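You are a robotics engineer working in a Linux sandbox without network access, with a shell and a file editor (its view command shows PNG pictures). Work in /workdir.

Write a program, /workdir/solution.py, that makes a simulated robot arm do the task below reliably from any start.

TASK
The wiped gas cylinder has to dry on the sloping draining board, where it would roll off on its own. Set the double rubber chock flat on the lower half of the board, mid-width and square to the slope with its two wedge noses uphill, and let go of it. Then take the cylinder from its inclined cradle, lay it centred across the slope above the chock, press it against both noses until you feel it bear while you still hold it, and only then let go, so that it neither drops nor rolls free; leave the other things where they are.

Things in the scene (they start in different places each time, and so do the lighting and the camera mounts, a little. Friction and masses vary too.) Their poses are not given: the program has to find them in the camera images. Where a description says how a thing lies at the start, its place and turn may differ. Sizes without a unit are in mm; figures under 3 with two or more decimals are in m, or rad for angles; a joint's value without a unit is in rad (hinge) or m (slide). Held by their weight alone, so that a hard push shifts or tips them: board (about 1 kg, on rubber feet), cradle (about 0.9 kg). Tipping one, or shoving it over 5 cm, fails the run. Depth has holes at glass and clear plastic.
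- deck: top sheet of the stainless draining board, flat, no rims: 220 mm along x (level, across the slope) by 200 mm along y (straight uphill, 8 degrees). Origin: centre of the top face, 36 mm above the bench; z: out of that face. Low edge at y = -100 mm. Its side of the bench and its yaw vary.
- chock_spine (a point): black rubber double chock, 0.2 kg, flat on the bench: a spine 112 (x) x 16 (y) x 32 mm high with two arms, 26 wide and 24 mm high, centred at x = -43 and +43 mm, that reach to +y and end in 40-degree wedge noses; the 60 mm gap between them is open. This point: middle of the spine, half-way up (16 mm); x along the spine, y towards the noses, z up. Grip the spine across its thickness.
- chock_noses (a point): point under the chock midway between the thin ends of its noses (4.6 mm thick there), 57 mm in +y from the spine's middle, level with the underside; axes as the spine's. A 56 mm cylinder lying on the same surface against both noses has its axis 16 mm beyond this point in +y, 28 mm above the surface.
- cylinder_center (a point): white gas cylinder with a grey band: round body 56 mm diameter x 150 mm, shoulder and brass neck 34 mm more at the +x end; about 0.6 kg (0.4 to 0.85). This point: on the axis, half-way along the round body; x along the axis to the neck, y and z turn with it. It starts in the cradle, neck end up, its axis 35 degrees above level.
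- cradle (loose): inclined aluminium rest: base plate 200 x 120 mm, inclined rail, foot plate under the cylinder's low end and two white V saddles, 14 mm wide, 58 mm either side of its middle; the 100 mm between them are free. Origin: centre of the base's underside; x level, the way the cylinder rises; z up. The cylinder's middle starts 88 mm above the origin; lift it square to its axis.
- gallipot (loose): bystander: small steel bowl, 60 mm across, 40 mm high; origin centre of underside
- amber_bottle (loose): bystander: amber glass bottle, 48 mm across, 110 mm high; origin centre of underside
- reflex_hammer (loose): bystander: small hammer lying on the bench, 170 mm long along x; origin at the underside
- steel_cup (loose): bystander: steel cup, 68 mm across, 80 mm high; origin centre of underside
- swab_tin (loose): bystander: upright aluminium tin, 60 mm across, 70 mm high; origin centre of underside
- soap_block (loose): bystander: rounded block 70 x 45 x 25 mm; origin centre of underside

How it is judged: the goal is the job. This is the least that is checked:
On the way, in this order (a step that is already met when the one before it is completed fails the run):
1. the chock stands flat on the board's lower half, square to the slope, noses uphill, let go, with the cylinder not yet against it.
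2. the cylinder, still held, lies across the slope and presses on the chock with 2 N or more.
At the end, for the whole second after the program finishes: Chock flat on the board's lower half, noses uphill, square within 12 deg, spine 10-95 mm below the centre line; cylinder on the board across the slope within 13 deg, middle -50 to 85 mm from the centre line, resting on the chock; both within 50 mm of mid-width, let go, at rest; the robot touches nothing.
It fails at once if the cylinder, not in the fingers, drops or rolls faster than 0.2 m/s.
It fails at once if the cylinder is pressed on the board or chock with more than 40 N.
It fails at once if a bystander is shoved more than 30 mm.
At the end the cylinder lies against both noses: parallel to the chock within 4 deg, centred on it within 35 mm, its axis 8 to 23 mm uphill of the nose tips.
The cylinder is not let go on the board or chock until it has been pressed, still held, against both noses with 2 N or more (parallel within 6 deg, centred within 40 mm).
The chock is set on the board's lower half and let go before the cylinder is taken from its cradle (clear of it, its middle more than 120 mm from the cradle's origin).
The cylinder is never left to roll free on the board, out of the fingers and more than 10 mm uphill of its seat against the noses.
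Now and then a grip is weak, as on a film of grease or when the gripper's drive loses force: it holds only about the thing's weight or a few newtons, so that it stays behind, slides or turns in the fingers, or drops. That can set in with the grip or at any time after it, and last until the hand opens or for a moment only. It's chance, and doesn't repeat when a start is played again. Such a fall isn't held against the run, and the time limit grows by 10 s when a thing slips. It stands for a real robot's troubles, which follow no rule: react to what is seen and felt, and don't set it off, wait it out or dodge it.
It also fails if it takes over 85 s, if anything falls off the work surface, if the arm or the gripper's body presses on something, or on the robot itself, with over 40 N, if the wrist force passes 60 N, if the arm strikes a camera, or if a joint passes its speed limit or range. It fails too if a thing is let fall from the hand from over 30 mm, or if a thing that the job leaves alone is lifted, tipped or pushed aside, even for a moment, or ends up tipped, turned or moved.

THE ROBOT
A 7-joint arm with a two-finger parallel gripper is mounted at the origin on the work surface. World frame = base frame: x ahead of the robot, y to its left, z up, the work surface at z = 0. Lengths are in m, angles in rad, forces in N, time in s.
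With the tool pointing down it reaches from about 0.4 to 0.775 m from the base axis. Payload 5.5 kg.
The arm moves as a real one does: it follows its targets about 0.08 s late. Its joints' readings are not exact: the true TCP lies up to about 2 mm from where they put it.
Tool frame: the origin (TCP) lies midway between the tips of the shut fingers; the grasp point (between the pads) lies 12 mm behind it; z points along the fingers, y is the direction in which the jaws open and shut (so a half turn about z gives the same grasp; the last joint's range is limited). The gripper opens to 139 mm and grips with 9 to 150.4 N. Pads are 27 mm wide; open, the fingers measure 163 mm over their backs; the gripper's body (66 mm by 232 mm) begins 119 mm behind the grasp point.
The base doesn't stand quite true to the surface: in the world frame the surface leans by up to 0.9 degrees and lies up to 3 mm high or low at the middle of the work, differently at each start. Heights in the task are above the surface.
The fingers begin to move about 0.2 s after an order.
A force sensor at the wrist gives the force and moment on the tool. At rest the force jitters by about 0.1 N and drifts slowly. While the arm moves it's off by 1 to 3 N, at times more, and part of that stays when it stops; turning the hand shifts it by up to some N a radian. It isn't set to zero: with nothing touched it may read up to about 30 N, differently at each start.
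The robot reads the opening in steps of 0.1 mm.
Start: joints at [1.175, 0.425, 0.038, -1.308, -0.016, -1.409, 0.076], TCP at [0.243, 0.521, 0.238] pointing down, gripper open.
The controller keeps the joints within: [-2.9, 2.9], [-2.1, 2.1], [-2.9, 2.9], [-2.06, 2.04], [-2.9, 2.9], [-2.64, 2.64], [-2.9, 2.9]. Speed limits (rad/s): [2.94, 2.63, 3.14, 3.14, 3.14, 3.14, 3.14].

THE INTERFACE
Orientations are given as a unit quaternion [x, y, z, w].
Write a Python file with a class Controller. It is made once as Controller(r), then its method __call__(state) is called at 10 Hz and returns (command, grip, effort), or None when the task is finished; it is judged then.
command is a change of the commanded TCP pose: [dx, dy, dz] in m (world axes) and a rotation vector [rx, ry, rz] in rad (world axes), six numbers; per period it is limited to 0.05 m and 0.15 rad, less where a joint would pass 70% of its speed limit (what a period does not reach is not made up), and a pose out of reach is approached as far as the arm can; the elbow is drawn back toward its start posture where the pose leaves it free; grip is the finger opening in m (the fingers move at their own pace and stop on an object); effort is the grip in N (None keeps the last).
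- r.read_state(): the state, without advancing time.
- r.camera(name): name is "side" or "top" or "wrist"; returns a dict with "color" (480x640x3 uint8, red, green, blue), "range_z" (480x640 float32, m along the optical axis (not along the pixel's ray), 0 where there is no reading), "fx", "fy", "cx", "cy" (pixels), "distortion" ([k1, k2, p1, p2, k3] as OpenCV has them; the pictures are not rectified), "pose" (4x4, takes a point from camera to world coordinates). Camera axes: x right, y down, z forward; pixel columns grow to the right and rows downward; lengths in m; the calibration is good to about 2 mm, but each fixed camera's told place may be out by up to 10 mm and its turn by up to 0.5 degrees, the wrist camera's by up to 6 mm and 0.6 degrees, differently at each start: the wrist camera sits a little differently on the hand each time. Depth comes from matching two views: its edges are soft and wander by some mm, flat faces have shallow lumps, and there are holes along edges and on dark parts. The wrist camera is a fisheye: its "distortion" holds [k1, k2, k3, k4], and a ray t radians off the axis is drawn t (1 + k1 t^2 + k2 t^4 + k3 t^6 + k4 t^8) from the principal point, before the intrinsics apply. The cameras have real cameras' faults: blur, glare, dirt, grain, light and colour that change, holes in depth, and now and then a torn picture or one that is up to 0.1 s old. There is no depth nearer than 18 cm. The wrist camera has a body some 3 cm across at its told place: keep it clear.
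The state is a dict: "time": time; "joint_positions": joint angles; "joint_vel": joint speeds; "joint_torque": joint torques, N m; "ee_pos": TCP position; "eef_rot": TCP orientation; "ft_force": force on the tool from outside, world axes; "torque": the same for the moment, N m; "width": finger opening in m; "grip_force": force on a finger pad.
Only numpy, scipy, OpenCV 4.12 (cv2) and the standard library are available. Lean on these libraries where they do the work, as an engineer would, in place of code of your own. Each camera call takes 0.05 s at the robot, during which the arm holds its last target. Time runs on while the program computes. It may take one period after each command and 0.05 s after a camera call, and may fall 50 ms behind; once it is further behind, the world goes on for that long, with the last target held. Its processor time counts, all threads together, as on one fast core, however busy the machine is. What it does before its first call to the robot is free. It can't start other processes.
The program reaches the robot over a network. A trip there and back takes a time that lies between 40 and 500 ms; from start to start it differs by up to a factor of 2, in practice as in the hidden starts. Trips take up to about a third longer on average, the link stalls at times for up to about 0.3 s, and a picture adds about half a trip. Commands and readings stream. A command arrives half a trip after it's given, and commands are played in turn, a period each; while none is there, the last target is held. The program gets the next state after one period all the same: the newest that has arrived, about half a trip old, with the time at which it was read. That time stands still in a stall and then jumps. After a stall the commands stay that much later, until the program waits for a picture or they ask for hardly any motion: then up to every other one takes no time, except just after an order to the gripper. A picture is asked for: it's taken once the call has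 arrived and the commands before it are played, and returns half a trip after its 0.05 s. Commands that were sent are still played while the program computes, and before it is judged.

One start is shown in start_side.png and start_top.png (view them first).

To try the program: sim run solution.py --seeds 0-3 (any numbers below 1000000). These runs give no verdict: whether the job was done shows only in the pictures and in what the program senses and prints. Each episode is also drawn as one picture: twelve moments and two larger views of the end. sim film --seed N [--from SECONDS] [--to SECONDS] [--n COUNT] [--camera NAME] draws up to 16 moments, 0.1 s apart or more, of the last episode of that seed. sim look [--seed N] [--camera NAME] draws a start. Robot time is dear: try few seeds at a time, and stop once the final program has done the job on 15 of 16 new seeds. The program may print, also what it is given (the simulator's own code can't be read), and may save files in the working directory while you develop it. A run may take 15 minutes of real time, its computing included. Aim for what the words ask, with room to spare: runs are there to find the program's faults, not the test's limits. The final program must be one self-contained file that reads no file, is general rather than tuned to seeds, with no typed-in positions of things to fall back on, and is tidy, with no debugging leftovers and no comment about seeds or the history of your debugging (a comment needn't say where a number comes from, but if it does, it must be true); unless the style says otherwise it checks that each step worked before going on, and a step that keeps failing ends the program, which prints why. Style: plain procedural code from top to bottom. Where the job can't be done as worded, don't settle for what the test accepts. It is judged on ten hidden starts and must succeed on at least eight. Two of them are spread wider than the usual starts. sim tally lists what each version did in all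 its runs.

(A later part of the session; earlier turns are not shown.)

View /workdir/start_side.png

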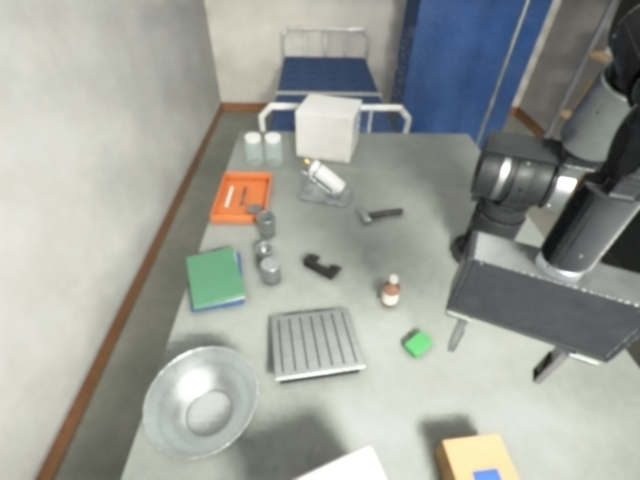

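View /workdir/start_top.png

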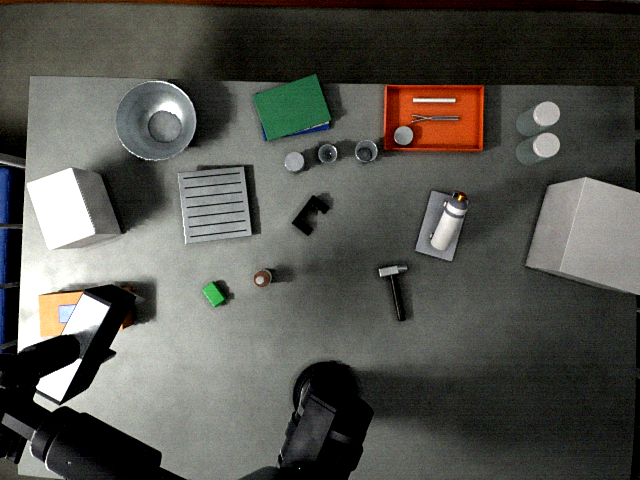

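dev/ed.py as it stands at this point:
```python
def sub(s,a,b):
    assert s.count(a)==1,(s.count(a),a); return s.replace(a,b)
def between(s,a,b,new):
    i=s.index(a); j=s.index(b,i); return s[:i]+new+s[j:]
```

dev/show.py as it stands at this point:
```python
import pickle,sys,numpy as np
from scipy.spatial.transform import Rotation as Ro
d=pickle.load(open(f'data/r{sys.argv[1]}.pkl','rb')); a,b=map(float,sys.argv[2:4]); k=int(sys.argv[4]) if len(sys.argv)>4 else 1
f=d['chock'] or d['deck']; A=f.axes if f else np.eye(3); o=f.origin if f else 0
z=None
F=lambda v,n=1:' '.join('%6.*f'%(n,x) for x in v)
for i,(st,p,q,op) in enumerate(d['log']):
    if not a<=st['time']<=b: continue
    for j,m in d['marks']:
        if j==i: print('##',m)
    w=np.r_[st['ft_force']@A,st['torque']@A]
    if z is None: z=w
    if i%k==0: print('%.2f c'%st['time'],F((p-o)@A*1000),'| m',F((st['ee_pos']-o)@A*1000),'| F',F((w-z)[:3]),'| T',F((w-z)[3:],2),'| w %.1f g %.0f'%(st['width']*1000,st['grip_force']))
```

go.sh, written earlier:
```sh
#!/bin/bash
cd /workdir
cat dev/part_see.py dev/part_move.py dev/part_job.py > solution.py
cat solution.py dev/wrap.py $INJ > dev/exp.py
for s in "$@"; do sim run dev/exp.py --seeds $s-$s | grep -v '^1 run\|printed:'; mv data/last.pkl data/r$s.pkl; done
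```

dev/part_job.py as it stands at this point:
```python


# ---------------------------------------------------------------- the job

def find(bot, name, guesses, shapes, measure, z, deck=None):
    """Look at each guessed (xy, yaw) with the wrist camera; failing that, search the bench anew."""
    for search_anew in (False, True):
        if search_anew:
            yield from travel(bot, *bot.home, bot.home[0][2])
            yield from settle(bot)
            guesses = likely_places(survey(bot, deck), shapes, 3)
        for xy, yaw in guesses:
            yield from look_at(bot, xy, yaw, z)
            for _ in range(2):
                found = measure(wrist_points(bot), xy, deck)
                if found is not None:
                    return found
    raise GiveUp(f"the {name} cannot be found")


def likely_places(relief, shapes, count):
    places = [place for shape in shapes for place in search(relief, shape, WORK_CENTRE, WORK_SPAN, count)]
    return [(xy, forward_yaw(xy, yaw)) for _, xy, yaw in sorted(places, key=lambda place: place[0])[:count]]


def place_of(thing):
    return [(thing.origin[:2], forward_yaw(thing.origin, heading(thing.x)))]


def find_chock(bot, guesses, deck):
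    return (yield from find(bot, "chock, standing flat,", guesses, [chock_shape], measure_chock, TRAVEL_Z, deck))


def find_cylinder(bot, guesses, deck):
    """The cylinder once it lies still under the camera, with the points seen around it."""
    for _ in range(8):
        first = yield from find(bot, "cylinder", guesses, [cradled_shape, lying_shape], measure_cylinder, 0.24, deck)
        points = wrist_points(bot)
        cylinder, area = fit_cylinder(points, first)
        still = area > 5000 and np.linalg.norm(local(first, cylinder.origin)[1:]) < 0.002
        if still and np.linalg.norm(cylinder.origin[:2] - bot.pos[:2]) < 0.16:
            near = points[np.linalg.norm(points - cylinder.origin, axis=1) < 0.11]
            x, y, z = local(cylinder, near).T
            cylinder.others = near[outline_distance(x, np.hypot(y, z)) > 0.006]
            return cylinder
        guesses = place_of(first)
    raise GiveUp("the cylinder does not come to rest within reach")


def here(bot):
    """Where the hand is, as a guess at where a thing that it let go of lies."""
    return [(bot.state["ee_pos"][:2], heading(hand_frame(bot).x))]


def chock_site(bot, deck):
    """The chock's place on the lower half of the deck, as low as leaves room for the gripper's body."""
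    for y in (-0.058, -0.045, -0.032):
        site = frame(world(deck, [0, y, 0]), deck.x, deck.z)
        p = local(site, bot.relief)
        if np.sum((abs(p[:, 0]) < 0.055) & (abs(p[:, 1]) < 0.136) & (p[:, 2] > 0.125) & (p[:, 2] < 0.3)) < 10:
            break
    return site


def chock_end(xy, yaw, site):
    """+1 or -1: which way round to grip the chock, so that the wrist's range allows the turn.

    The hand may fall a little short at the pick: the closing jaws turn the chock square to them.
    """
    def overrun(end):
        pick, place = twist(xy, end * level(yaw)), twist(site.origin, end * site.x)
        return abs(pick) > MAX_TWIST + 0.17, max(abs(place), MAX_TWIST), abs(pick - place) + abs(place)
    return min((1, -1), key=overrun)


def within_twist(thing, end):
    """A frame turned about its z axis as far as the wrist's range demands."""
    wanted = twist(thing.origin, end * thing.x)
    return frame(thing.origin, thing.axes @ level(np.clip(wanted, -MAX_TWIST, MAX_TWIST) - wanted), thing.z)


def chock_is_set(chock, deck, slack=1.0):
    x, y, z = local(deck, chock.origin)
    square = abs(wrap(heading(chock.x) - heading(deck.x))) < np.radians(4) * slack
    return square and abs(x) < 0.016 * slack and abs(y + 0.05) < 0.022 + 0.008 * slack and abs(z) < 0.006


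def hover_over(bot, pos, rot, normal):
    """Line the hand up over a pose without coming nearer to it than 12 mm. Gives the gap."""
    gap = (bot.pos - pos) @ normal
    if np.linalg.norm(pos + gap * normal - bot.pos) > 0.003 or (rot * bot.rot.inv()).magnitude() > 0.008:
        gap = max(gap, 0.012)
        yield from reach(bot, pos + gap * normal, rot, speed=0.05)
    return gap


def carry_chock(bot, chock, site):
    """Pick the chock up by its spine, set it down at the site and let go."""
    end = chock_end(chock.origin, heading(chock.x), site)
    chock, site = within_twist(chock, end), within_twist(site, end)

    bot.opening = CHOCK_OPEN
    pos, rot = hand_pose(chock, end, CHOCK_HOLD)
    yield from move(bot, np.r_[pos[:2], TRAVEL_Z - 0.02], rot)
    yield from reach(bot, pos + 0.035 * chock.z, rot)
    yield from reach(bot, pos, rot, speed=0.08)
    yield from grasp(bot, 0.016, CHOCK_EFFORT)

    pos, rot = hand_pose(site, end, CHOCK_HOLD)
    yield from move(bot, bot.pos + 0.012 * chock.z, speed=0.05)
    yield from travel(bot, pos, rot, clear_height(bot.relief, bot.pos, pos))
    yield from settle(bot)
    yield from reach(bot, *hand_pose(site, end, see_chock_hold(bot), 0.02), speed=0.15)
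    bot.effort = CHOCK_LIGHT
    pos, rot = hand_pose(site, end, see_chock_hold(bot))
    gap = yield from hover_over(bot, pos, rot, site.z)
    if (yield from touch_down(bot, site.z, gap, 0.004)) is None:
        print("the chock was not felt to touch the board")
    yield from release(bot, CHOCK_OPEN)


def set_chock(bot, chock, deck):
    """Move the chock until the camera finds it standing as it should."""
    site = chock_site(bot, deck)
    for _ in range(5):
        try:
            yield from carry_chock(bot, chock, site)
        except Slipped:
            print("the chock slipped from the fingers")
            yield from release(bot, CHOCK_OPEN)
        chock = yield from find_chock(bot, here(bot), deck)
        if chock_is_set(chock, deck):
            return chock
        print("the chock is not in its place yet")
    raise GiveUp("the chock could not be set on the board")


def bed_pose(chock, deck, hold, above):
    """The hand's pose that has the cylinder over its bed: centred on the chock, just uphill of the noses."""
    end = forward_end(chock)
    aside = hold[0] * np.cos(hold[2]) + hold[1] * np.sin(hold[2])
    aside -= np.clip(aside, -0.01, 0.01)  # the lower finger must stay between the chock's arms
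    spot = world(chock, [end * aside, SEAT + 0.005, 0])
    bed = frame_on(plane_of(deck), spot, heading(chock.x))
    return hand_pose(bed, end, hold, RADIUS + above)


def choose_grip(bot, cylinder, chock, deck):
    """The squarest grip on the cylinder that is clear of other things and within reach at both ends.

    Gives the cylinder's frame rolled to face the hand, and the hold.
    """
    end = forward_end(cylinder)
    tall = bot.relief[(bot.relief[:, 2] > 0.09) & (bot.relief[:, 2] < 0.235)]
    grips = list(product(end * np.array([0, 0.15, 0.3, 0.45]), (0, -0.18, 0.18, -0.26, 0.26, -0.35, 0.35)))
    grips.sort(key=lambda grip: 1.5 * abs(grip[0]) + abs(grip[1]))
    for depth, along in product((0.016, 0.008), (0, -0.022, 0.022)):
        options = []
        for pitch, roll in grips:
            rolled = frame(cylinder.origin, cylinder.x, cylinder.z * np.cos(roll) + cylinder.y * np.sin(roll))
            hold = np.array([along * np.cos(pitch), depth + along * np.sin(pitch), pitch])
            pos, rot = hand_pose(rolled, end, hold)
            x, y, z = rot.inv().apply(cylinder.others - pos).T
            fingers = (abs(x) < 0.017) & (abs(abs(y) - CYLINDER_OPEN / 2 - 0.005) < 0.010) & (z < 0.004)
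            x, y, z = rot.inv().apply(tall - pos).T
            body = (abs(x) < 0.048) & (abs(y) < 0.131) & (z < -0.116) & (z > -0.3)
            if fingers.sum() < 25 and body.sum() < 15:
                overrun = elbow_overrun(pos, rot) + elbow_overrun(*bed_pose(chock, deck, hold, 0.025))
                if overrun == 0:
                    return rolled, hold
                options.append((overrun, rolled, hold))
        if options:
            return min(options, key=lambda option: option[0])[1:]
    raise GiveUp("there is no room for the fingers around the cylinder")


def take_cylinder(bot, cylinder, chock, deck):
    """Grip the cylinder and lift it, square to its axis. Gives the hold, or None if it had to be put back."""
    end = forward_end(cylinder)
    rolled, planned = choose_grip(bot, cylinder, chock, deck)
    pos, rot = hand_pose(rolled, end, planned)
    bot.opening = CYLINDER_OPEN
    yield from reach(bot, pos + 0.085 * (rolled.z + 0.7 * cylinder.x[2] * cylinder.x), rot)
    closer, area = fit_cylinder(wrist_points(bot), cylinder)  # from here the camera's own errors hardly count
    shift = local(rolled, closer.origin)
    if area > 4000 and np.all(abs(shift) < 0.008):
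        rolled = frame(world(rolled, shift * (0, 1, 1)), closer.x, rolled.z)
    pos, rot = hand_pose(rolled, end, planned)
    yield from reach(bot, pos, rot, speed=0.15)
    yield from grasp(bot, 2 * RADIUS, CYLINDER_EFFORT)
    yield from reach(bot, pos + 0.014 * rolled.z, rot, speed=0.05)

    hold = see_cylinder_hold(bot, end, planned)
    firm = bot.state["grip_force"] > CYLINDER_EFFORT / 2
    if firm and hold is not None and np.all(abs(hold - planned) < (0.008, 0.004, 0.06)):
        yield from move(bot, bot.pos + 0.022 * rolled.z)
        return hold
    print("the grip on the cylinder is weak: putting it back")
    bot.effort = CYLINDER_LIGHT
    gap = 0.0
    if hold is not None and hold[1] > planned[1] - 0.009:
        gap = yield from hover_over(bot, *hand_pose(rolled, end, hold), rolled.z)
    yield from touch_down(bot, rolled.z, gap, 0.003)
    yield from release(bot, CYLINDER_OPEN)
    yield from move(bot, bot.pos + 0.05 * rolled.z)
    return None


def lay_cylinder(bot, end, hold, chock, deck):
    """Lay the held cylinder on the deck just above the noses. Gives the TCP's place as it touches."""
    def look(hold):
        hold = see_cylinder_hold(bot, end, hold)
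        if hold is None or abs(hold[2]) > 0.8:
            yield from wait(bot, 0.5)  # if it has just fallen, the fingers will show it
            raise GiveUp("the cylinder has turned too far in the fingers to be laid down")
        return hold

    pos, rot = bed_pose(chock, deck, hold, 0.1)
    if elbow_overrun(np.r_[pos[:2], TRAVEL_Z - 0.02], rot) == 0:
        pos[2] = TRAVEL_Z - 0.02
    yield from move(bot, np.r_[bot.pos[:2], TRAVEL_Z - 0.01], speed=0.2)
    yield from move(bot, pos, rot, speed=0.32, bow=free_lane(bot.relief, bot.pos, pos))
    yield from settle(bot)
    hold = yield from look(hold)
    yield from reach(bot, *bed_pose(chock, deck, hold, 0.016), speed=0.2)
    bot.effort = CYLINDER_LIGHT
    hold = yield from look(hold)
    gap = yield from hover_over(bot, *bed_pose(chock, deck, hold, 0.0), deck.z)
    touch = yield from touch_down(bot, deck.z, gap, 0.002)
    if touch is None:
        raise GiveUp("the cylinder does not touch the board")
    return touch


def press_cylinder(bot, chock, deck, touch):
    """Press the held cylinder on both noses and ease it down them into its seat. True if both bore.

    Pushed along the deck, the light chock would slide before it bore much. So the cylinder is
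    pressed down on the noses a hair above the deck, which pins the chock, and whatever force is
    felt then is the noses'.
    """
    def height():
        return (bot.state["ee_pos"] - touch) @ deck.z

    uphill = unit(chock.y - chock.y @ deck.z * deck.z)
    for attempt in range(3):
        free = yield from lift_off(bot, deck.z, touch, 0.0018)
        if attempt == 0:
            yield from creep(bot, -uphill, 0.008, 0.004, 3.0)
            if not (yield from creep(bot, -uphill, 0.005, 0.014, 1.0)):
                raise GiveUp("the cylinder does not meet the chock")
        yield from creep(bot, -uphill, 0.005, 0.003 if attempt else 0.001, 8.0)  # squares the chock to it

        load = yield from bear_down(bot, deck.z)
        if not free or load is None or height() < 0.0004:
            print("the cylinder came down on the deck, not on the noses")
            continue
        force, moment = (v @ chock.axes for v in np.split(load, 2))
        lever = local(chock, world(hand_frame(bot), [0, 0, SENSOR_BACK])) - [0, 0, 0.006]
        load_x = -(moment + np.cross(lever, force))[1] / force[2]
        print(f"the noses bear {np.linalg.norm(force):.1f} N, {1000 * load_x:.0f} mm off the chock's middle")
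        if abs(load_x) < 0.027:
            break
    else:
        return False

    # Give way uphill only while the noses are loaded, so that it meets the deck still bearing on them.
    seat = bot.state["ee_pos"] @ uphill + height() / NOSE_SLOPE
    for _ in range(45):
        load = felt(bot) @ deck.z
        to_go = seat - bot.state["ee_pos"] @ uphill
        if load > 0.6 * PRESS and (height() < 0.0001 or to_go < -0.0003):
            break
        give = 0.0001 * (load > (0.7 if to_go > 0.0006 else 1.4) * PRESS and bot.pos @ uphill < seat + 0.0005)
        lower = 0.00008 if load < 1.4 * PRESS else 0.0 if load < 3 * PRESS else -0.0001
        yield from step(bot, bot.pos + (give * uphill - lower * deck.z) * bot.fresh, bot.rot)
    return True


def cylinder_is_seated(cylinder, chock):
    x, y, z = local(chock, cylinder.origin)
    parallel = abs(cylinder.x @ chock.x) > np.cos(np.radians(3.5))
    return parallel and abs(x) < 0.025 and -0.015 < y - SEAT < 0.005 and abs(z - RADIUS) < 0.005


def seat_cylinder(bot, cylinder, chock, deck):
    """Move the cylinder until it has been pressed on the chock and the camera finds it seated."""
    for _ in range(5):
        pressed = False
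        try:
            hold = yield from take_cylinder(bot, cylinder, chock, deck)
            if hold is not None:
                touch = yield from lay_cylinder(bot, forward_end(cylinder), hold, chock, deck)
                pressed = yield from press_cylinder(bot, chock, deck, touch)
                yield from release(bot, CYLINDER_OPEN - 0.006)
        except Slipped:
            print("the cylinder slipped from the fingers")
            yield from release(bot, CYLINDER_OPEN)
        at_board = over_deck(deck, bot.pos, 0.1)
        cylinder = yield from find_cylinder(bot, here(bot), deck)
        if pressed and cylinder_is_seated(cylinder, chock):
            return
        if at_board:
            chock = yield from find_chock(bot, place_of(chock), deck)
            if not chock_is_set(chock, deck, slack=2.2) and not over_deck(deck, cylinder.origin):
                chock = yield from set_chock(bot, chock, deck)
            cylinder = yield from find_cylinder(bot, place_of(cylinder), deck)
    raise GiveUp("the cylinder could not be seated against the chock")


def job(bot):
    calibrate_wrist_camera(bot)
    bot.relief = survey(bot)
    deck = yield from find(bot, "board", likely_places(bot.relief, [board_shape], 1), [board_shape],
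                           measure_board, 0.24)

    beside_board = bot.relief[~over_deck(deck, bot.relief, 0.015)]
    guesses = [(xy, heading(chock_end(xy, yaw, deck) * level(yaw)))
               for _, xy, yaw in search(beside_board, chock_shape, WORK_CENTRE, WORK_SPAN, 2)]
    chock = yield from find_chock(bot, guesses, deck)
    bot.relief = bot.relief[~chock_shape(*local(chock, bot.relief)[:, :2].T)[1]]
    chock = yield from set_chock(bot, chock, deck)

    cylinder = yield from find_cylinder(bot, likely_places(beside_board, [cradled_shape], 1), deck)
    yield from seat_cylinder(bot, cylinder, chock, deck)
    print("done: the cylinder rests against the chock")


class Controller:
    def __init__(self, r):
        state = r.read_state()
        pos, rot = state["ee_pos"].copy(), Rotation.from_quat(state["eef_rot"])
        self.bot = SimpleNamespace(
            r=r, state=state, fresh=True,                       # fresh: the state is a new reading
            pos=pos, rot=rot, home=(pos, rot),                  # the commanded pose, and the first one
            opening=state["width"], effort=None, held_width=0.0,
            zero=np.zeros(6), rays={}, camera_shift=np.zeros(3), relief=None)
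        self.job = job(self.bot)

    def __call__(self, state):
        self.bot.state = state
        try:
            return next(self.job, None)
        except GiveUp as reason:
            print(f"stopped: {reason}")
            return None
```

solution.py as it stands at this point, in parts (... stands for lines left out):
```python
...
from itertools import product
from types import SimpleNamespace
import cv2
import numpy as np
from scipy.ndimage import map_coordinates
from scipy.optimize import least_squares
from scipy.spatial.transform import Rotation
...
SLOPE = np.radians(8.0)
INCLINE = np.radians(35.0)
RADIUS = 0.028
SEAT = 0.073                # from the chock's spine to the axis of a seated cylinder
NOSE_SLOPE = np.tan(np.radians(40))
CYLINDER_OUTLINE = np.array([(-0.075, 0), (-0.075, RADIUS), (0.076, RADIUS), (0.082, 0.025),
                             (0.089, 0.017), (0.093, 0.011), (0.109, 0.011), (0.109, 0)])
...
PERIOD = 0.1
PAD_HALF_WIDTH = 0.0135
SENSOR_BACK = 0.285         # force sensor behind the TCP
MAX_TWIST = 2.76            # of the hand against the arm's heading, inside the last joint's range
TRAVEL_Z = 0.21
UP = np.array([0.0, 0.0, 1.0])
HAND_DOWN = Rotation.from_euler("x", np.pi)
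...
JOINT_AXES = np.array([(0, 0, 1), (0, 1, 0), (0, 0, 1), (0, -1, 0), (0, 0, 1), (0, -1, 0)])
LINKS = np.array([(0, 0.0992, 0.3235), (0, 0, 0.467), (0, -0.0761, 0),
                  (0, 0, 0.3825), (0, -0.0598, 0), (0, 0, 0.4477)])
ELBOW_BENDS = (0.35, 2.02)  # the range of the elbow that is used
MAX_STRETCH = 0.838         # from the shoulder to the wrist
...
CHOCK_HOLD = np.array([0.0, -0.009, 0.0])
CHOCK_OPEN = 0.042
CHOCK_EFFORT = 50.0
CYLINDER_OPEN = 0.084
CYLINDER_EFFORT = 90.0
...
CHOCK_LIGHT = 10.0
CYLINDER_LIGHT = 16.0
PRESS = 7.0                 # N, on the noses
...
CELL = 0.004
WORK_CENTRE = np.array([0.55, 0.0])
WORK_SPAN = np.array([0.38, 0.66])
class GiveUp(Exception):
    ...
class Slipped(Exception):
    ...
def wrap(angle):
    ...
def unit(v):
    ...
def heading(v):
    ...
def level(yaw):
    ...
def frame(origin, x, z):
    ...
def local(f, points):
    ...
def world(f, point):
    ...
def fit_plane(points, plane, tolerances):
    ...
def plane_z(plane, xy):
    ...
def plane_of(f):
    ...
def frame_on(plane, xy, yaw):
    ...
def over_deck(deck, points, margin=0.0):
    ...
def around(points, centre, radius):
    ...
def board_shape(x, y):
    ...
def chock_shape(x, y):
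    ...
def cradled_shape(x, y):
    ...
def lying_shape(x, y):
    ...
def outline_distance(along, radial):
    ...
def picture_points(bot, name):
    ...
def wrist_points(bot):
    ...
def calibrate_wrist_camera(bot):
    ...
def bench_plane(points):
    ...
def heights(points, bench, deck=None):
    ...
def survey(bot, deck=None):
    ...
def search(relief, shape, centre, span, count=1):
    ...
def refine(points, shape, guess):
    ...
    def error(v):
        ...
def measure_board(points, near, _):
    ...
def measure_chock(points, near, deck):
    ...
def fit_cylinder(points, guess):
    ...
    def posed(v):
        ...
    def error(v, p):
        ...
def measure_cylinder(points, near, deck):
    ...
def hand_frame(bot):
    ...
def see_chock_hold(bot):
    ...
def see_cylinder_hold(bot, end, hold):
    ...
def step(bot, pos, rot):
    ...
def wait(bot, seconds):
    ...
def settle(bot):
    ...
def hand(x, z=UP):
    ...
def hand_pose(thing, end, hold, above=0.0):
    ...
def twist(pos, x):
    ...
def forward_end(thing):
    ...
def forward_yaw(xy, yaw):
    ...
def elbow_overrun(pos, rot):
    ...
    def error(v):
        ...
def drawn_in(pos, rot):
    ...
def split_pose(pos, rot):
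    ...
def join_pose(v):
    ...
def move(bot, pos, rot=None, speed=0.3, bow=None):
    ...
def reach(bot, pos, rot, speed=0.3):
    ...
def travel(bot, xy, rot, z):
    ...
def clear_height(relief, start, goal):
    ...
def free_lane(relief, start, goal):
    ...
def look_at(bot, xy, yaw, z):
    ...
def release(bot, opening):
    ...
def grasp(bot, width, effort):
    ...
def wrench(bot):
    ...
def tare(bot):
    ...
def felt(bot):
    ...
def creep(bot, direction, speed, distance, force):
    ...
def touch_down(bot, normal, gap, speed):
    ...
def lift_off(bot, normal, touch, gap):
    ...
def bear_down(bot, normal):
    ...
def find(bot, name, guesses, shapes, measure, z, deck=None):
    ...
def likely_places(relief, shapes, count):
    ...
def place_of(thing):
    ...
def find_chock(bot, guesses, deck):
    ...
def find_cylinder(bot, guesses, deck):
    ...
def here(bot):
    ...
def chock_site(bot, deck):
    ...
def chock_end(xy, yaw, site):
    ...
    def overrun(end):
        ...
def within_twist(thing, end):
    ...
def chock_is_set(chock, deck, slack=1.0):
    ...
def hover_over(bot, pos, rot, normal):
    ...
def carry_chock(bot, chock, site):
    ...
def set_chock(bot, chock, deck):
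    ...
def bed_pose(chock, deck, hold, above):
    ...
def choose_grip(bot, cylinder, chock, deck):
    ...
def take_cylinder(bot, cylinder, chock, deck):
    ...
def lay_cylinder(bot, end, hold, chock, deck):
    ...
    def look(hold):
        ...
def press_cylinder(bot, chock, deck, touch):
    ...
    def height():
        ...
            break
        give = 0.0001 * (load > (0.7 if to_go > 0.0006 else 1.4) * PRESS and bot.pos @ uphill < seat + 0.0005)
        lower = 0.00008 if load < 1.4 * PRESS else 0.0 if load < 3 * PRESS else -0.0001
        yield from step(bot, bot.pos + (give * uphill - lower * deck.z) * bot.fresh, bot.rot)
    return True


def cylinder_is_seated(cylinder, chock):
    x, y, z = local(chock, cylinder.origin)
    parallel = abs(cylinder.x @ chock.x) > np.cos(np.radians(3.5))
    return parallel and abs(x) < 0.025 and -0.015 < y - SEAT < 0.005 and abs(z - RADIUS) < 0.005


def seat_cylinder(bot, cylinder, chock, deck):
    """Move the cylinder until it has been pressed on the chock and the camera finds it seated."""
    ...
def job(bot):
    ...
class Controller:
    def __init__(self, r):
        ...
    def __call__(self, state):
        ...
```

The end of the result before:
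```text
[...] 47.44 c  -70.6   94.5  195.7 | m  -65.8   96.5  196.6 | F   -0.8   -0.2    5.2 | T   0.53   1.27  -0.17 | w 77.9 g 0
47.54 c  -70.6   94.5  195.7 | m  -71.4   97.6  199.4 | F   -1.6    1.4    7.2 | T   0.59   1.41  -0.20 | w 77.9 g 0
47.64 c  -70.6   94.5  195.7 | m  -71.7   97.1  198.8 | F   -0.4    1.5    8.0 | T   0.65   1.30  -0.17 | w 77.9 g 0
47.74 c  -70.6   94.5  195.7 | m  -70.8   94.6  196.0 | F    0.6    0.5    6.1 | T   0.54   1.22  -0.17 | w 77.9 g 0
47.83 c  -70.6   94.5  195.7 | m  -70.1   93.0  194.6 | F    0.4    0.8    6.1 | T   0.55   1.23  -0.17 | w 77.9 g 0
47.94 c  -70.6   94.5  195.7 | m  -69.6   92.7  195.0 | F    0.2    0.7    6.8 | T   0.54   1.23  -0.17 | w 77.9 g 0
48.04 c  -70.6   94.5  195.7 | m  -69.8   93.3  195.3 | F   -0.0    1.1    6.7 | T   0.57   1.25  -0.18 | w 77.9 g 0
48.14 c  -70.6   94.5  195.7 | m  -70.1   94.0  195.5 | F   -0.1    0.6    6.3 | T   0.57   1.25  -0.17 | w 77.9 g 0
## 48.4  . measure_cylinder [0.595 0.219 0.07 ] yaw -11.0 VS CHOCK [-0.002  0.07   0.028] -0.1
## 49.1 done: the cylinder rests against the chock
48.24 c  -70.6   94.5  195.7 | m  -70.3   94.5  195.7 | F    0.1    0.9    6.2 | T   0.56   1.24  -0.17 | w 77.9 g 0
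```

```bash
cd /workdir && python3 - <<'E'
import pickle,numpy as np,sys
for k in list(range(13))+[109,119]:
    d=pickle.load(open(f'data/r{k}.pkl','rb')); ch=d['chock']
    ms=d['marks']; idx=[i for i,(j,m) in enumerate(ms) if m=='> press_cylinder']
    if not idx or ch is None: continue
    i=idx[-1]; cr=[j for j,m in ms[i:] if m=='> creep'][:3]
    if len(cr)<3: continue
    L=d['log']; y=lambda j,key:((L[j][1] if key else L[j][0]['ee_pos'])-ch.origin)@ch.y*1000
    f=[(L[j][0]['ft_force']-L[cr[0]][0]['ft_force'])@ch.y for j in range(cr[2]-2,cr[2]+4)]
    print(k,'start %.1f felt at meas %.1f cmd %.1f'%(y(cr[0]-1,1),y(cr[2],0),y(cr[2]-1,1)),np.round(f,1))
E
```

```text
0 start 78.0 felt at meas 68.6 cmd 67.0 [0.3 0.7 1.4 1.3 1.6 1.9]
2 start 78.1 felt at meas 71.7 cmd 70.8 [0.4 1.  1.8 2.  1.7 2. ]
3 start 78.0 felt at meas 68.8 cmd 67.7 [0.5 0.4 1.8 2.5 1.8 1.9]
4 start 78.0 felt at meas 70.4 cmd 69.0 [-0.1  0.5  0.8  1.3  1.6  1.7]
6 start 77.8 felt at meas 71.0 cmd 69.8 [-0.4 -0.4  0.9  1.3  1.1  1.3]
7 start 78.0 felt at meas 70.5 cmd 69.5 [-0.2  0.9  1.4  1.4  1.4  1.7]
9 start 78.0 felt at meas 68.9 cmd 67.7 [0.9 1.2 1.3 1.2 1.4 1.3]
10 start 78.0 felt at meas 69.5 cmd 68.2 [ 0.1 -0.2  0.8  1.5  1.1  1. ]
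11 start 78.1 felt at meas 72.1 cmd 70.6 [-0.   0.2  1.2  1.2  1.6  1.4]
12 start 78.0 felt at meas 68.6 cmd 67.7 [0.  0.1 1.  1.9 1.8 1.8]
109 start 78.0 felt at meas 71.8 cmd 69.5 [0.1 0.7 1.1 1.4 1.5 1.4]
119 start 78.0 felt at meas 70.5 cmd 69.0 [1.3 1.3 1.4 2.  2.  2. ]
```

```bash
cd /workdir && python3 - <<'E'
import sys; sys.path.insert(0,'dev')
from ed import *
s=open('dev/part_job.py').read()
s=sub(s,'''            if not (yield from creep(bot, -uphill, 0.005, 0.014, 1.0)):
                raise GiveUp("the cylinder does not meet the chock")
        yield from creep(bot, -uphill, 0.005, 0.003 if attempt else 0.001, 8.0)  # squares the chock to it
''','''            yield from creep(bot, -uphill, 0.005, 0.008, 1.0)  # the chock may slide unfelt: the press will tell
        yield from creep(bot, -uphill, 0.005, 0.004 if attempt else 0.001, 8.0)  # squares the chock to it
''')
open('dev/part_job.py','w').write(s)
# a trial in which the chock is never felt
open('dev/inj_unfelt.py','w').write('''
_creep=creep
def creep(bot,d,speed,dist,force):
    return (yield from _creep(bot,d,speed,dist,5.0 if force==1.0 else force))
''')
E
INJ=dev/inj_unfelt.py dev/go.sh 119; dev/go.sh; python3 dev/show.py 119 38 47 2
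```

```text
seed 119: ran (51.15 s, 2.16 s of it while the program computed)
  peaks (forces smoothed over 0.04 s; joint_speed as a share of its limit): {'wrist_N': 15.22, 'joint_speed': 0.36}
    3.6  . measure_board [0.594 0.211 0.041] yaw -10.2
    6.1  . measure_chock [ 0.533 -0.051  0.002] yaw -100.6
    21.2  . measure_chock [0.584 0.154 0.032] yaw -10.7 ON DECK [ 0.001 -0.058 -0.   ] -0.4
    23.5  . measure_cylinder [ 0.48  -0.304  0.088] yaw -38.9
    23.8  . choose_grip roll -0.00 hold [0.    0.016 0.3  ]
    28.1  . see_cylinder_hold [0.001 0.016 0.299]
    29.4  . free_lane -0.030
    32.3  . see_cylinder_hold [0.001 0.015 0.297]
    33.8  . see_cylinder_hold [0.001 0.015 0.297]
    42.1 the noses bear 6.3 N, 6 mm off the chock's middle
    49.1  . measure_cylinder [0.594 0.214 0.069] yaw -10.9 VS CHOCK [-0.002  0.066  0.028] -0.2
    49.7 done: the cylinder rests against the chock
    49.7  . q4 -1.94..-0.85 q7 1.74 max felt 15.2
seed 119 drawn, picture: /workdir/pics/film_65_119.png
38.14 c   -5.1   78.0   15.4 | m   -5.1   78.4   13.6 | F    0.9    0.0   -5.5 | T   0.01  -0.53  -0.01 | w 55.7 g 16
38.34 c   -5.1   78.0   15.4 | m   -5.6   78.3   14.6 | F    0.1   -0.3   -6.5 | T  -0.04  -0.52   0.01 | w 55.7 g 16
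## > creep
38.53 c   -5.1   76.4   15.4 | m   -5.2   78.6   15.5 | F   -0.2    0.0   -6.1 | T  -0.04  -0.52   0.00 | w 55.7 g 16
38.74 c   -5.1   74.8   15.4 | m   -4.9   78.1   16.2 | F   -0.1    0.1   -6.2 | T  -0.02  -0.53  -0.01 | w 55.7 g 16
38.94 c   -5.1   73.2   15.4 | m   -5.4   75.7   16.2 | F   -0.3   -0.3   -6.6 | T  -0.07  -0.49   0.00 | w 55.7 g 16
## > creep
39.14 c   -5.1   72.2   15.4 | m   -5.1   74.0   16.1 | F   -0.8    0.3   -6.5 | T  -0.05  -0.53  -0.00 | w 55.7 g 16
39.34 c   -5.1   71.2   15.4 | m   -5.0   72.8   16.0 | F   -0.0    0.0   -6.6 | T  -0.04  -0.52   0.00 | w 55.7 g 16
39.54 c   -5.1   70.2   15.4 | m   -5.0   71.9   16.0 | F   -0.2   -0.1   -6.6 | T  -0.05  -0.52  -0.00 | w 55.7 g 16
39.74 c   -5.1   69.2   15.4 | m   -5.0   71.0   16.0 | F   -0.3    0.8   -6.0 | T   0.21  -0.51  -0.04 | w 55.7 g 16
39.93 c   -5.1   68.2   15.4 | m   -5.0   70.2   16.0 | F    0.1    1.4   -6.2 | T   0.27  -0.50  -0.08 | w 55.7 g 16
40.14 c   -5.1   67.2   15.4 | m   -5.0   69.0   16.0 | F   -0.3    1.4   -6.1 | T   0.32  -0.47  -0.10 | w 55.7 g 16
40.34 c   -5.1   66.2   15.4 | m   -5.0   67.9   16.0 | F    0.1    1.5   -5.9 | T   0.33  -0.46  -0.11 | w 55.7 g 16
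40.54 c   -5.1   65.2   15.4 | m   -5.0   66.9   16.0 | F   -0.1    1.5   -5.7 | T   0.34  -0.46  -0.11 | w 55.7 g 16
## > creep
40.74 c   -5.1   64.2   15.4 | m   -5.0   65.9   16.0 | F    0.0    1.3   -5.7 | T   0.36  -0.46  -0.11 | w 55.7 g 16
40.94 c   -5.1   63.2   15.4 | m   -5.0   64.9   16.0 | F   -0.3    1.7   -5.9 | T   0.35  -0.46  -0.11 | w 55.7 g 16
41.14 c   -5.1   63.2   15.2 | m   -5.0   63.9   16.0 | F   -0.1    1.4   -5.3 | T   0.35  -0.46  -0.11 | w 55.7 g 16
41.34 c   -5.1   63.2   15.0 | m   -4.9   63.6   15.9 | F   -0.4    1.2   -5.0 | T   0.28  -0.31  -0.10 | w 55.7 g 16
41.53 c   -5.1   63.2   14.9 | m   -4.9   63.6   15.9 | F   -1.0    1.1   -3.8 | T   0.22  -0.07  -0.10 | w 55.7 g 16
41.74 c   -5.1   63.2   14.8 | m   -4.9   63.6   15.9 | F   -1.8    1.2   -2.0 | T   0.20   0.25  -0.10 | w 55.7 g 16
41.93 c   -5.1   63.2   14.7 | m   -4.9   63.6   15.9 | F   -2.5    1.3   -0.8 | T   0.20   0.53  -0.12 | w 55.7 g 16
## 42.1 the noses bear 6.3 N, 6 mm off the chock's middle
42.14 c   -5.1   63.3   14.6 | m   -4.9   63.6   15.8 | F   -3.1    1.3    0.2 | T   0.20   0.80  -0.13 | w 55.7 g 16
42.34 c   -5.1   63.4   14.5 | m   -4.7   63.7   15.7 | F   -2.5    1.9   -0.2 | T   0.40   0.64  -0.19 | w 55.7 g 16
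42.54 c   -5.1   63.6   14.5 | m   -4.7   63.7   15.6 | F   -0.6    2.6    7.8 | T   0.40   0.74  -0.22 | w 55.7 g 16
42.74 c   -5.1   63.8   14.5 | m   -4.7   63.8   15.5 | F    0.2    2.1    8.5 | T   0.28   0.59  -0.20 | w 55.7 g 16
42.94 c   -5.1   64.0   14.5 | m   -4.7   63.8   15.5 | F   -0.1    1.2    8.9 | T   0.04   0.73  -0.10 | w 55.7 g 16
43.14 c   -5.1   64.2   14.5 | m   -4.7   64.0   15.4 | F    0.4    1.4    6.8 | T   0.12   0.49  -0.12 | w 55.7 g 16
43.34 c   -5.1   64.4   14.5 | m   -4.7   64.1   15.3 | F    0.3    1.3    5.3 | T   0.09   0.34  -0.09 | w 55.7 g 16
43.54 c   -5.1   64.6   14.4 | m   -4.7   64.4   15.1 | F   -0.1    1.1    3.5 | T   0.06   0.28  -0.08 | w 55.7 g 16
43.74 c   -5.1   64.8   14.2 | m   -4.7   64.7   14.8 | F    0.2    0.7    1.6 | T   0.04   0.10  -0.07 | w 55.7 g 16
43.94 c   -5.1   65.0   14.1 | m   -4.8   65.0   14.7 | F    0.1    0.6    0.2 | T   0.03  -0.04  -0.06 | w 55.7 g 16
44.14 c   -5.1   65.1   13.9 | m   -4.8   65.2   14.5 | F    0.8    0.4   -2.6 | T   0.02  -0.38  -0.03 | w 55.7 g 16
44.34 c   -5.1   65.1   13.8 | m   -4.9   65.5   14.3 | F    0.8    0.4   -3.7 | T   0.03  -0.50  -0.03 | w 55.7 g 16
44.54 c   -5.1   65.1   13.6 | m   -4.9   65.5   14.3 | F    0.8    0.4   -3.9 | T   0.00  -0.52  -0.02 | w 55.7 g 16
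44.73 c   -5.1   65.1   13.4 | m   -5.0   65.5   14.3 | F    0.7    0.4   -4.5 | T   0.03  -0.54  -0.02 | w 55.7 g 16
44.94 c   -5.1   65.2   13.3 | m   -5.0   65.5   14.2 | F    1.5    0.9   -0.8 | T   0.14  -0.47  -0.07 | w 55.7 g 16
45.14 c   -5.1   65.4   13.1 | m   -5.0   65.5   14.2 | F    2.0    1.3    1.7 | T   0.19  -0.40  -0.09 | w 55.7 g 16
45.34 c   -5.1   65.4   13.0 | m   -5.0   65.8   13.9 | F    1.1    1.1    3.3 | T   0.10  -0.05  -0.08 | w 55.7 g 16
45.54 c   -5.1   65.6   13.0 | m   -5.1   65.9   13.8 | F    0.8    1.2    6.1 | T   0.09   0.28  -0.10 | w 55.7 g 16
45.74 c   -5.1   65.8   13.0 | m   -5.1   65.9   13.8 | F    0.9    0.5    5.7 | T  -0.05   0.24  -0.04 | w 55.7 g 16
## > release
45.94 c   -5.1   65.9   13.0 | m   -5.1   66.1   13.7 | F    0.5    0.3    4.9 | T  -0.10   0.30   0.02 | w 55.7 g 16
46.14 c   -5.1   65.9   13.0 | m   -5.0   66.2   13.6 | F    0.2   -0.0    5.7 | T  -0.21   0.45   0.08 | w 55.7 g 16
## > travel
46.34 c   -5.2   66.6   17.3 | m   -5.2   66.5   13.4 | F   -0.1    0.8   -0.1 | T   0.19   0.01  -0.07 | w 74.3 g 0
46.54 c   -5.3   70.8   46.2 | m   -5.1   66.8   14.2 | F   -0.0    0.8   -1.1 | T   0.19  -0.08  -0.07 | w 77.9 g 0
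46.74 c   -5.6   77.1   89.8 | m   -6.2   70.3   37.1 | F    0.8   -1.4   -0.0 | T   0.19  -0.03  -0.06 | w 77.9 g 0
46.94 c   -5.9   83.4  133.5 | m   -5.6   77.6   80.6 | F   -0.1    1.1    1.3 | T   0.21   0.01  -0.07 | w 77.9 g 0
```

```bash
cd /workdir && python3 - <<'E'
import sys; sys.path.insert(0,'dev')
from ed import *
s=open('dev/part_job.py').read()
s=sub(s,'''def cylinder_is_seated(cylinder, chock):
''','''def cylinder_is_seated(cylinder, chock):
    """Whether it lies in the chock's seat, which the press may have pushed a little downhill."""
''')
s=sub(s,"-0.015 < y - SEAT","-0.018 < y - SEAT")
open('dev/part_job.py','w').write(s)
E
dev/go.sh; sim run solution.py --seeds 120-123
```

```text
seed 120: ran (46.55 s, 2.08 s of it while the program computed)
  peaks (forces smoothed over 0.04 s; joint_speed as a share of its limit): {'wrist_N': 23.82, 'joint_speed': 0.41}
  printed:
    the noses bear 9.3 N, -1 mm off the chock's middle
    done: the cylinder rests against the chock
seed 121: ran (49.01 s, 2.04 s of it while the program computed)
  peaks (forces smoothed over 0.04 s; joint_speed as a share of its limit): {'wrist_N': 7.71, 'joint_speed': 0.52}
  printed:
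    the noses bear 10.1 N, -3 mm off the chock's middle
    done: the cylinder rests against the chock
seed 122: ran (50.62 s, 2.08 s of it while the program computed)
  peaks (forces smoothed over 0.04 s; joint_speed as a share of its limit): {'wrist_N': 13.78, 'joint_speed': 0.43}
  printed:
    the noses bear 9.0 N, -5 mm off the chock's middle
    done: the cylinder rests against the chock
seed 123: ran (51.08 s, 2.17 s of it while the program computed)
  peaks (forces smoothed over 0.04 s; joint_speed as a share of its limit): {'wrist_N': 16.11, 'joint_speed': 0.5}
  printed:
    the noses bear 8.4 N, -5 mm off the chock's middle
    done: the cylinder rests against the chock
seed 120 drawn, picture: /workdir/pics/film_69_120.png
seed 121 drawn, picture: /workdir/pics/film_69_121.png
seed 122 drawn, picture: /workdir/pics/film_69_122.png
seed 123 drawn, picture: /workdir/pics/film_69_123.png
4 run
```

```bash
cd /workdir && sim run solution.py --seeds 124-129
```

```text
seed 124: ran (54.72 s, 2.21 s of it while the program computed)
  peaks (forces smoothed over 0.04 s; joint_speed as a share of its limit): {'wrist_N': 15.9, 'joint_speed': 0.49}
  printed:
    the noses bear 8.1 N, 3 mm off the chock's middle
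    done: the cylinder rests against the chock
seed 125: ran (51.65 s, 2.09 s of it while the program computed)
  peaks (forces smoothed over 0.04 s; joint_speed as a share of its limit): {'wrist_N': 19.73, 'joint_speed': 0.53}
  printed:
    the noses bear 11.5 N, 1 mm off the chock's middle
    done: the cylinder rests against the chock
seed 126: ran (51.1 s, 2.12 s of it while the program computed)
  peaks (forces smoothed over 0.04 s; joint_speed as a share of its limit): {'wrist_N': 13.04, 'joint_speed': 0.35}
  printed:
    the noses bear 9.4 N, -5 mm off the chock's middle
    done: the cylinder rests against the chock
seed 127: ran (47.45 s, 2.12 s of it while the program computed)
  peaks (forces smoothed over 0.04 s; joint_speed as a share of its limit): {'wrist_N': 9.94, 'joint_speed': 0.5}
  printed:
    the noses bear 12.8 N, -0 mm off the chock's middle
    done: the cylinder rests against the chock
seed 128: ran (56.45 s, 2.06 s of it while the program computed)
  peaks (forces smoothed over 0.04 s; joint_speed as a share of its limit): {'wrist_N': 13.41, 'joint_speed': 0.44}
  printed:
    the noses bear 10.9 N, -7 mm off the chock's middle
    done: the cylinder rests against the chock
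seed 129: ran (52.88 s, 2.08 s of it while the program computed)
  peaks (forces smoothed over 0.04 s; joint_speed as a share of its limit): {'wrist_N': 20.93, 'joint_speed': 0.64}
  printed:
    the cylinder came down on the deck, not on the noses
    the noses bear 6.6 N, 21 mm off the chock's middle
    done: the cylinder rests against the chock
seed 124 drawn, picture: /workdir/pics/film_75_124.png
seed 125 drawn, picture: /workdir/pics/film_75_125.png
seed 126 drawn, picture: /workdir/pics/film_75_126.png
seed 127 drawn, picture: /workdir/pics/film_75_127.png
seed 128 drawn, picture: /workdir/pics/film_75_128.png
seed 129 drawn, picture: /workdir/pics/film_75_129.png
6 run
```

```bash
cd /workdir && sim run solution.py --seeds 130-135
```

View /workdir/pics/film_75_129.png

```text
seed 130: ran (51.08 s, 2.13 s of it while the program computed)
  peaks (forces smoothed over 0.04 s; joint_speed as a share of its limit): {'wrist_N': 23.45, 'joint_speed': 0.58}
  printed:
    the noses bear 6.4 N, 11 mm off the chock's middle
    done: the cylinder rests against the chock
seed 131: ran (47.23 s, 2.08 s of it while the program computed)
  peaks (forces smoothed over 0.04 s; joint_speed as a share of its limit): {'wrist_N': 17.1, 'joint_speed': 0.49}
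  printed:
    the noses bear 11.5 N, -1 mm off the chock's middle
    done: the cylinder rests against the chock
seed 132: ran (57.34 s, 2.21 s of it while the program computed)
  peaks (forces smoothed over 0.04 s; joint_speed as a share of its limit): {'wrist_N': 17.67, 'joint_speed': 0.52}
  printed:
    the noses bear 5.4 N, -6 mm off the chock's middle
    done: the cylinder rests against the chock
seed 133: ran (52.43 s, 2.23 s of it while the program computed)
  peaks (forces smoothed over 0.04 s; joint_speed as a share of its limit): {'wrist_N': 19.07, 'joint_speed': 0.51}
  printed:
    the noses bear 9.0 N, -9 mm off the chock's middle
    done: the cylinder rests against the chock
seed 134: ran (52.68 s, 1.96 s of it while the program computed)
  peaks (forces smoothed over 0.04 s; joint_speed as a share of its limit): {'wrist_N': 15.07, 'joint_speed': 0.5}
  printed:
    the noses bear 7.8 N, -4 mm off the chock's middle
    done: the cylinder rests against the chock
seed 135: ran (51.56 s, 1.98 s of it while the program computed)
  peaks (forces smoothed over 0.04 s; joint_speed as a share of its limit): {'wrist_N': 13.78, 'joint_speed': 0.51}
  printed:
    the noses bear 9.4 N, -10 mm off the chock's middle
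    done: the cylinder rests against the chock
seed 130 drawn, picture: /workdir/pics/film_81_130.png
seed 131 drawn, picture: /workdir/pics/film_81_131.png
seed 132 drawn, picture: /workdir/pics/film_81_132.png
seed 133 drawn, picture: /workdir/pics/film_81_133.png
seed 134 drawn, picture: /workdir/pics/film_81_134.png
seed 135 drawn, picture: /workdir/pics/film_81_135.png
6 run
```

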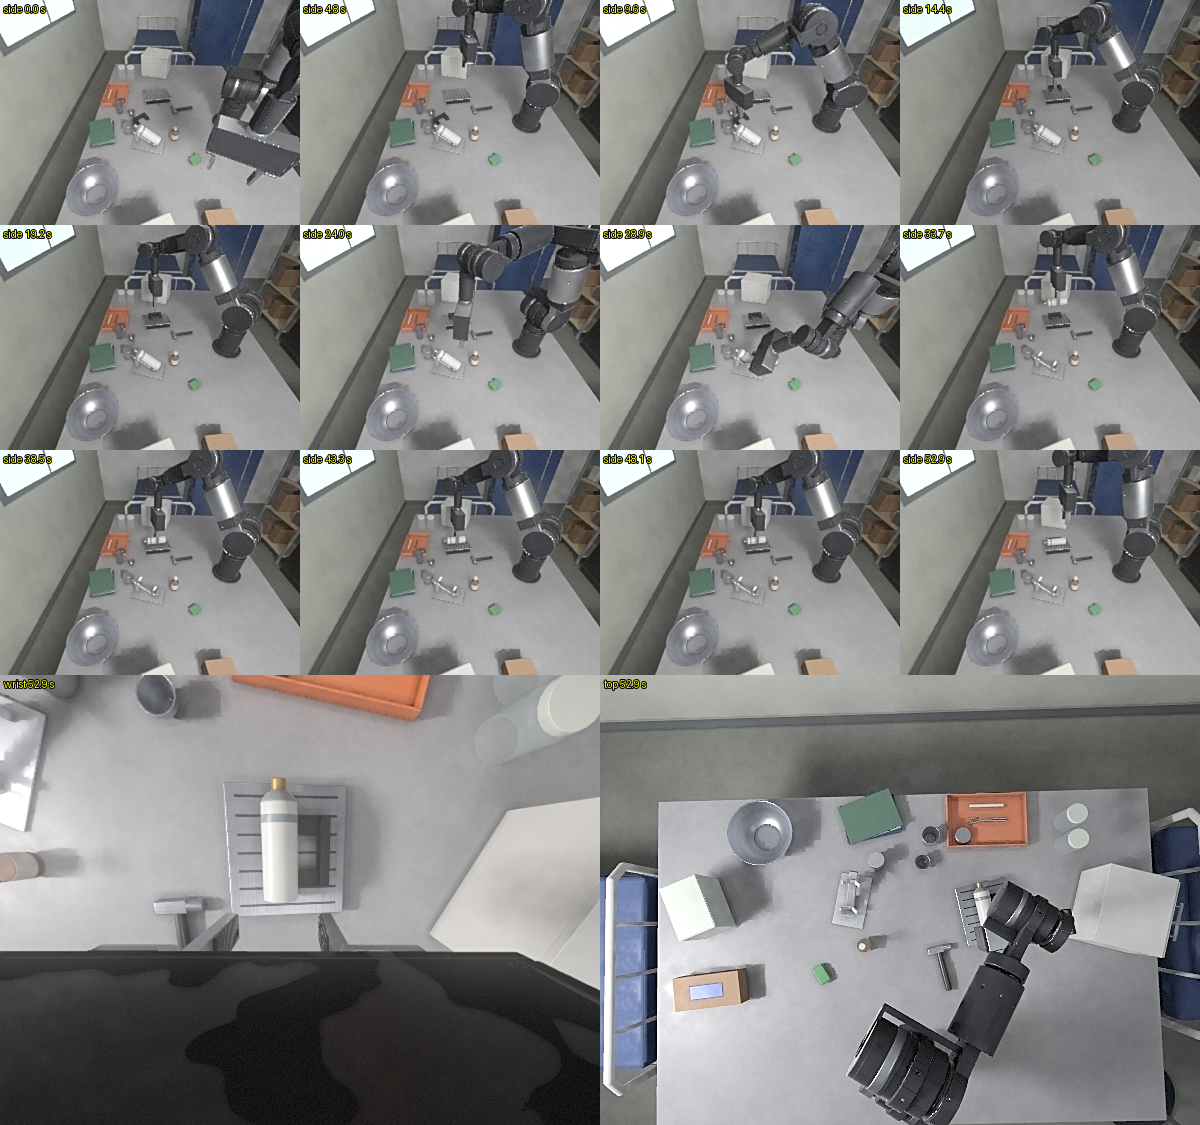

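```bash
cd /workdir && python3 - <<'E'
import cv2,glob,numpy as np
T=[]
for s in range(120,136):
    im=cv2.imread(sorted(glob.glob(f'pics/film_*_{s}.png'))[-1])[675:,:600]
    t=cv2.resize(im[50:280,150:450],(360,276)); cv2.putText(t,str(s),(5,22),0,.7,(0,0,255),2); T.append(t)
cv2.imwrite('pics/ends.png',np.vstack([np.hstack(T[i:i+4]) for i in range(0,16,4)]))
E
sim tally | tail -6; cat dev/part_see.py dev/part_move.py dev/part_job.py | cmp - solution.py; grep -nE "seed|debug|open\(|pickle|TODO" solution.py; wc -l solution.py; python3 -m pyflakes solution.py 2>&1 | head; awk 'length>120' solution.py
```

View /workdir/pics/ends.png

```text
version 13, solution.py: 16 runs, on seeds 100-115; peak wrist force 43 N, highest fall 0 mm, largest shift of a thing to be left alone 3 mm
version 14, dev/exp.py: 1 runs, on seeds 109; peak wrist force 14 N, highest fall 0 mm, largest shift of a thing to be left alone 2 mm
version 15, solution.py: 4 runs, on seeds 116-119; peak wrist force 17 N, highest fall 0 mm, largest shift of a thing to be left alone 2 mm
version 16, dev/exp.py: 1 runs, on seeds 119; peak wrist force 12 N, highest fall 0 mm, largest shift of a thing to be left alone 2 mm
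version 17, dev/exp.py: 1 runs, on seeds 119; peak wrist force 15 N, highest fall 0 mm, largest shift of a thing to be left alone 2 mm
version 18, solution.py as it stands: 16 runs, on seeds 120-135; peak wrist force 24 N, highest fall 0 mm, largest shift of a thing to be left alone 4 mm
997 solution.py
```

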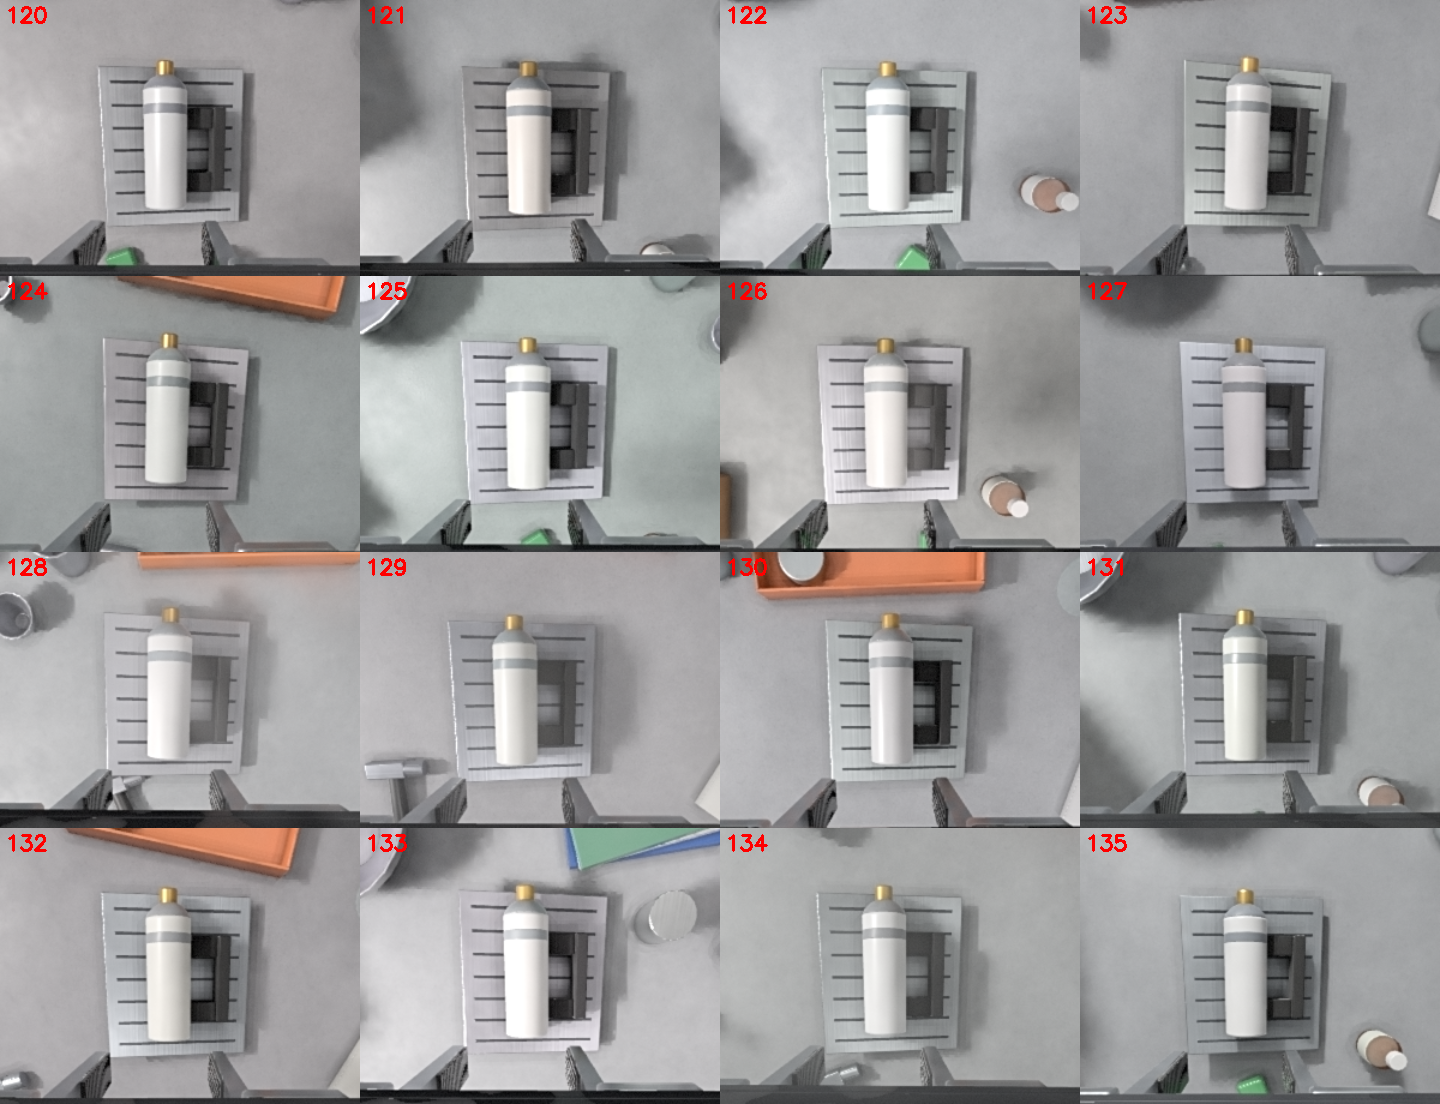

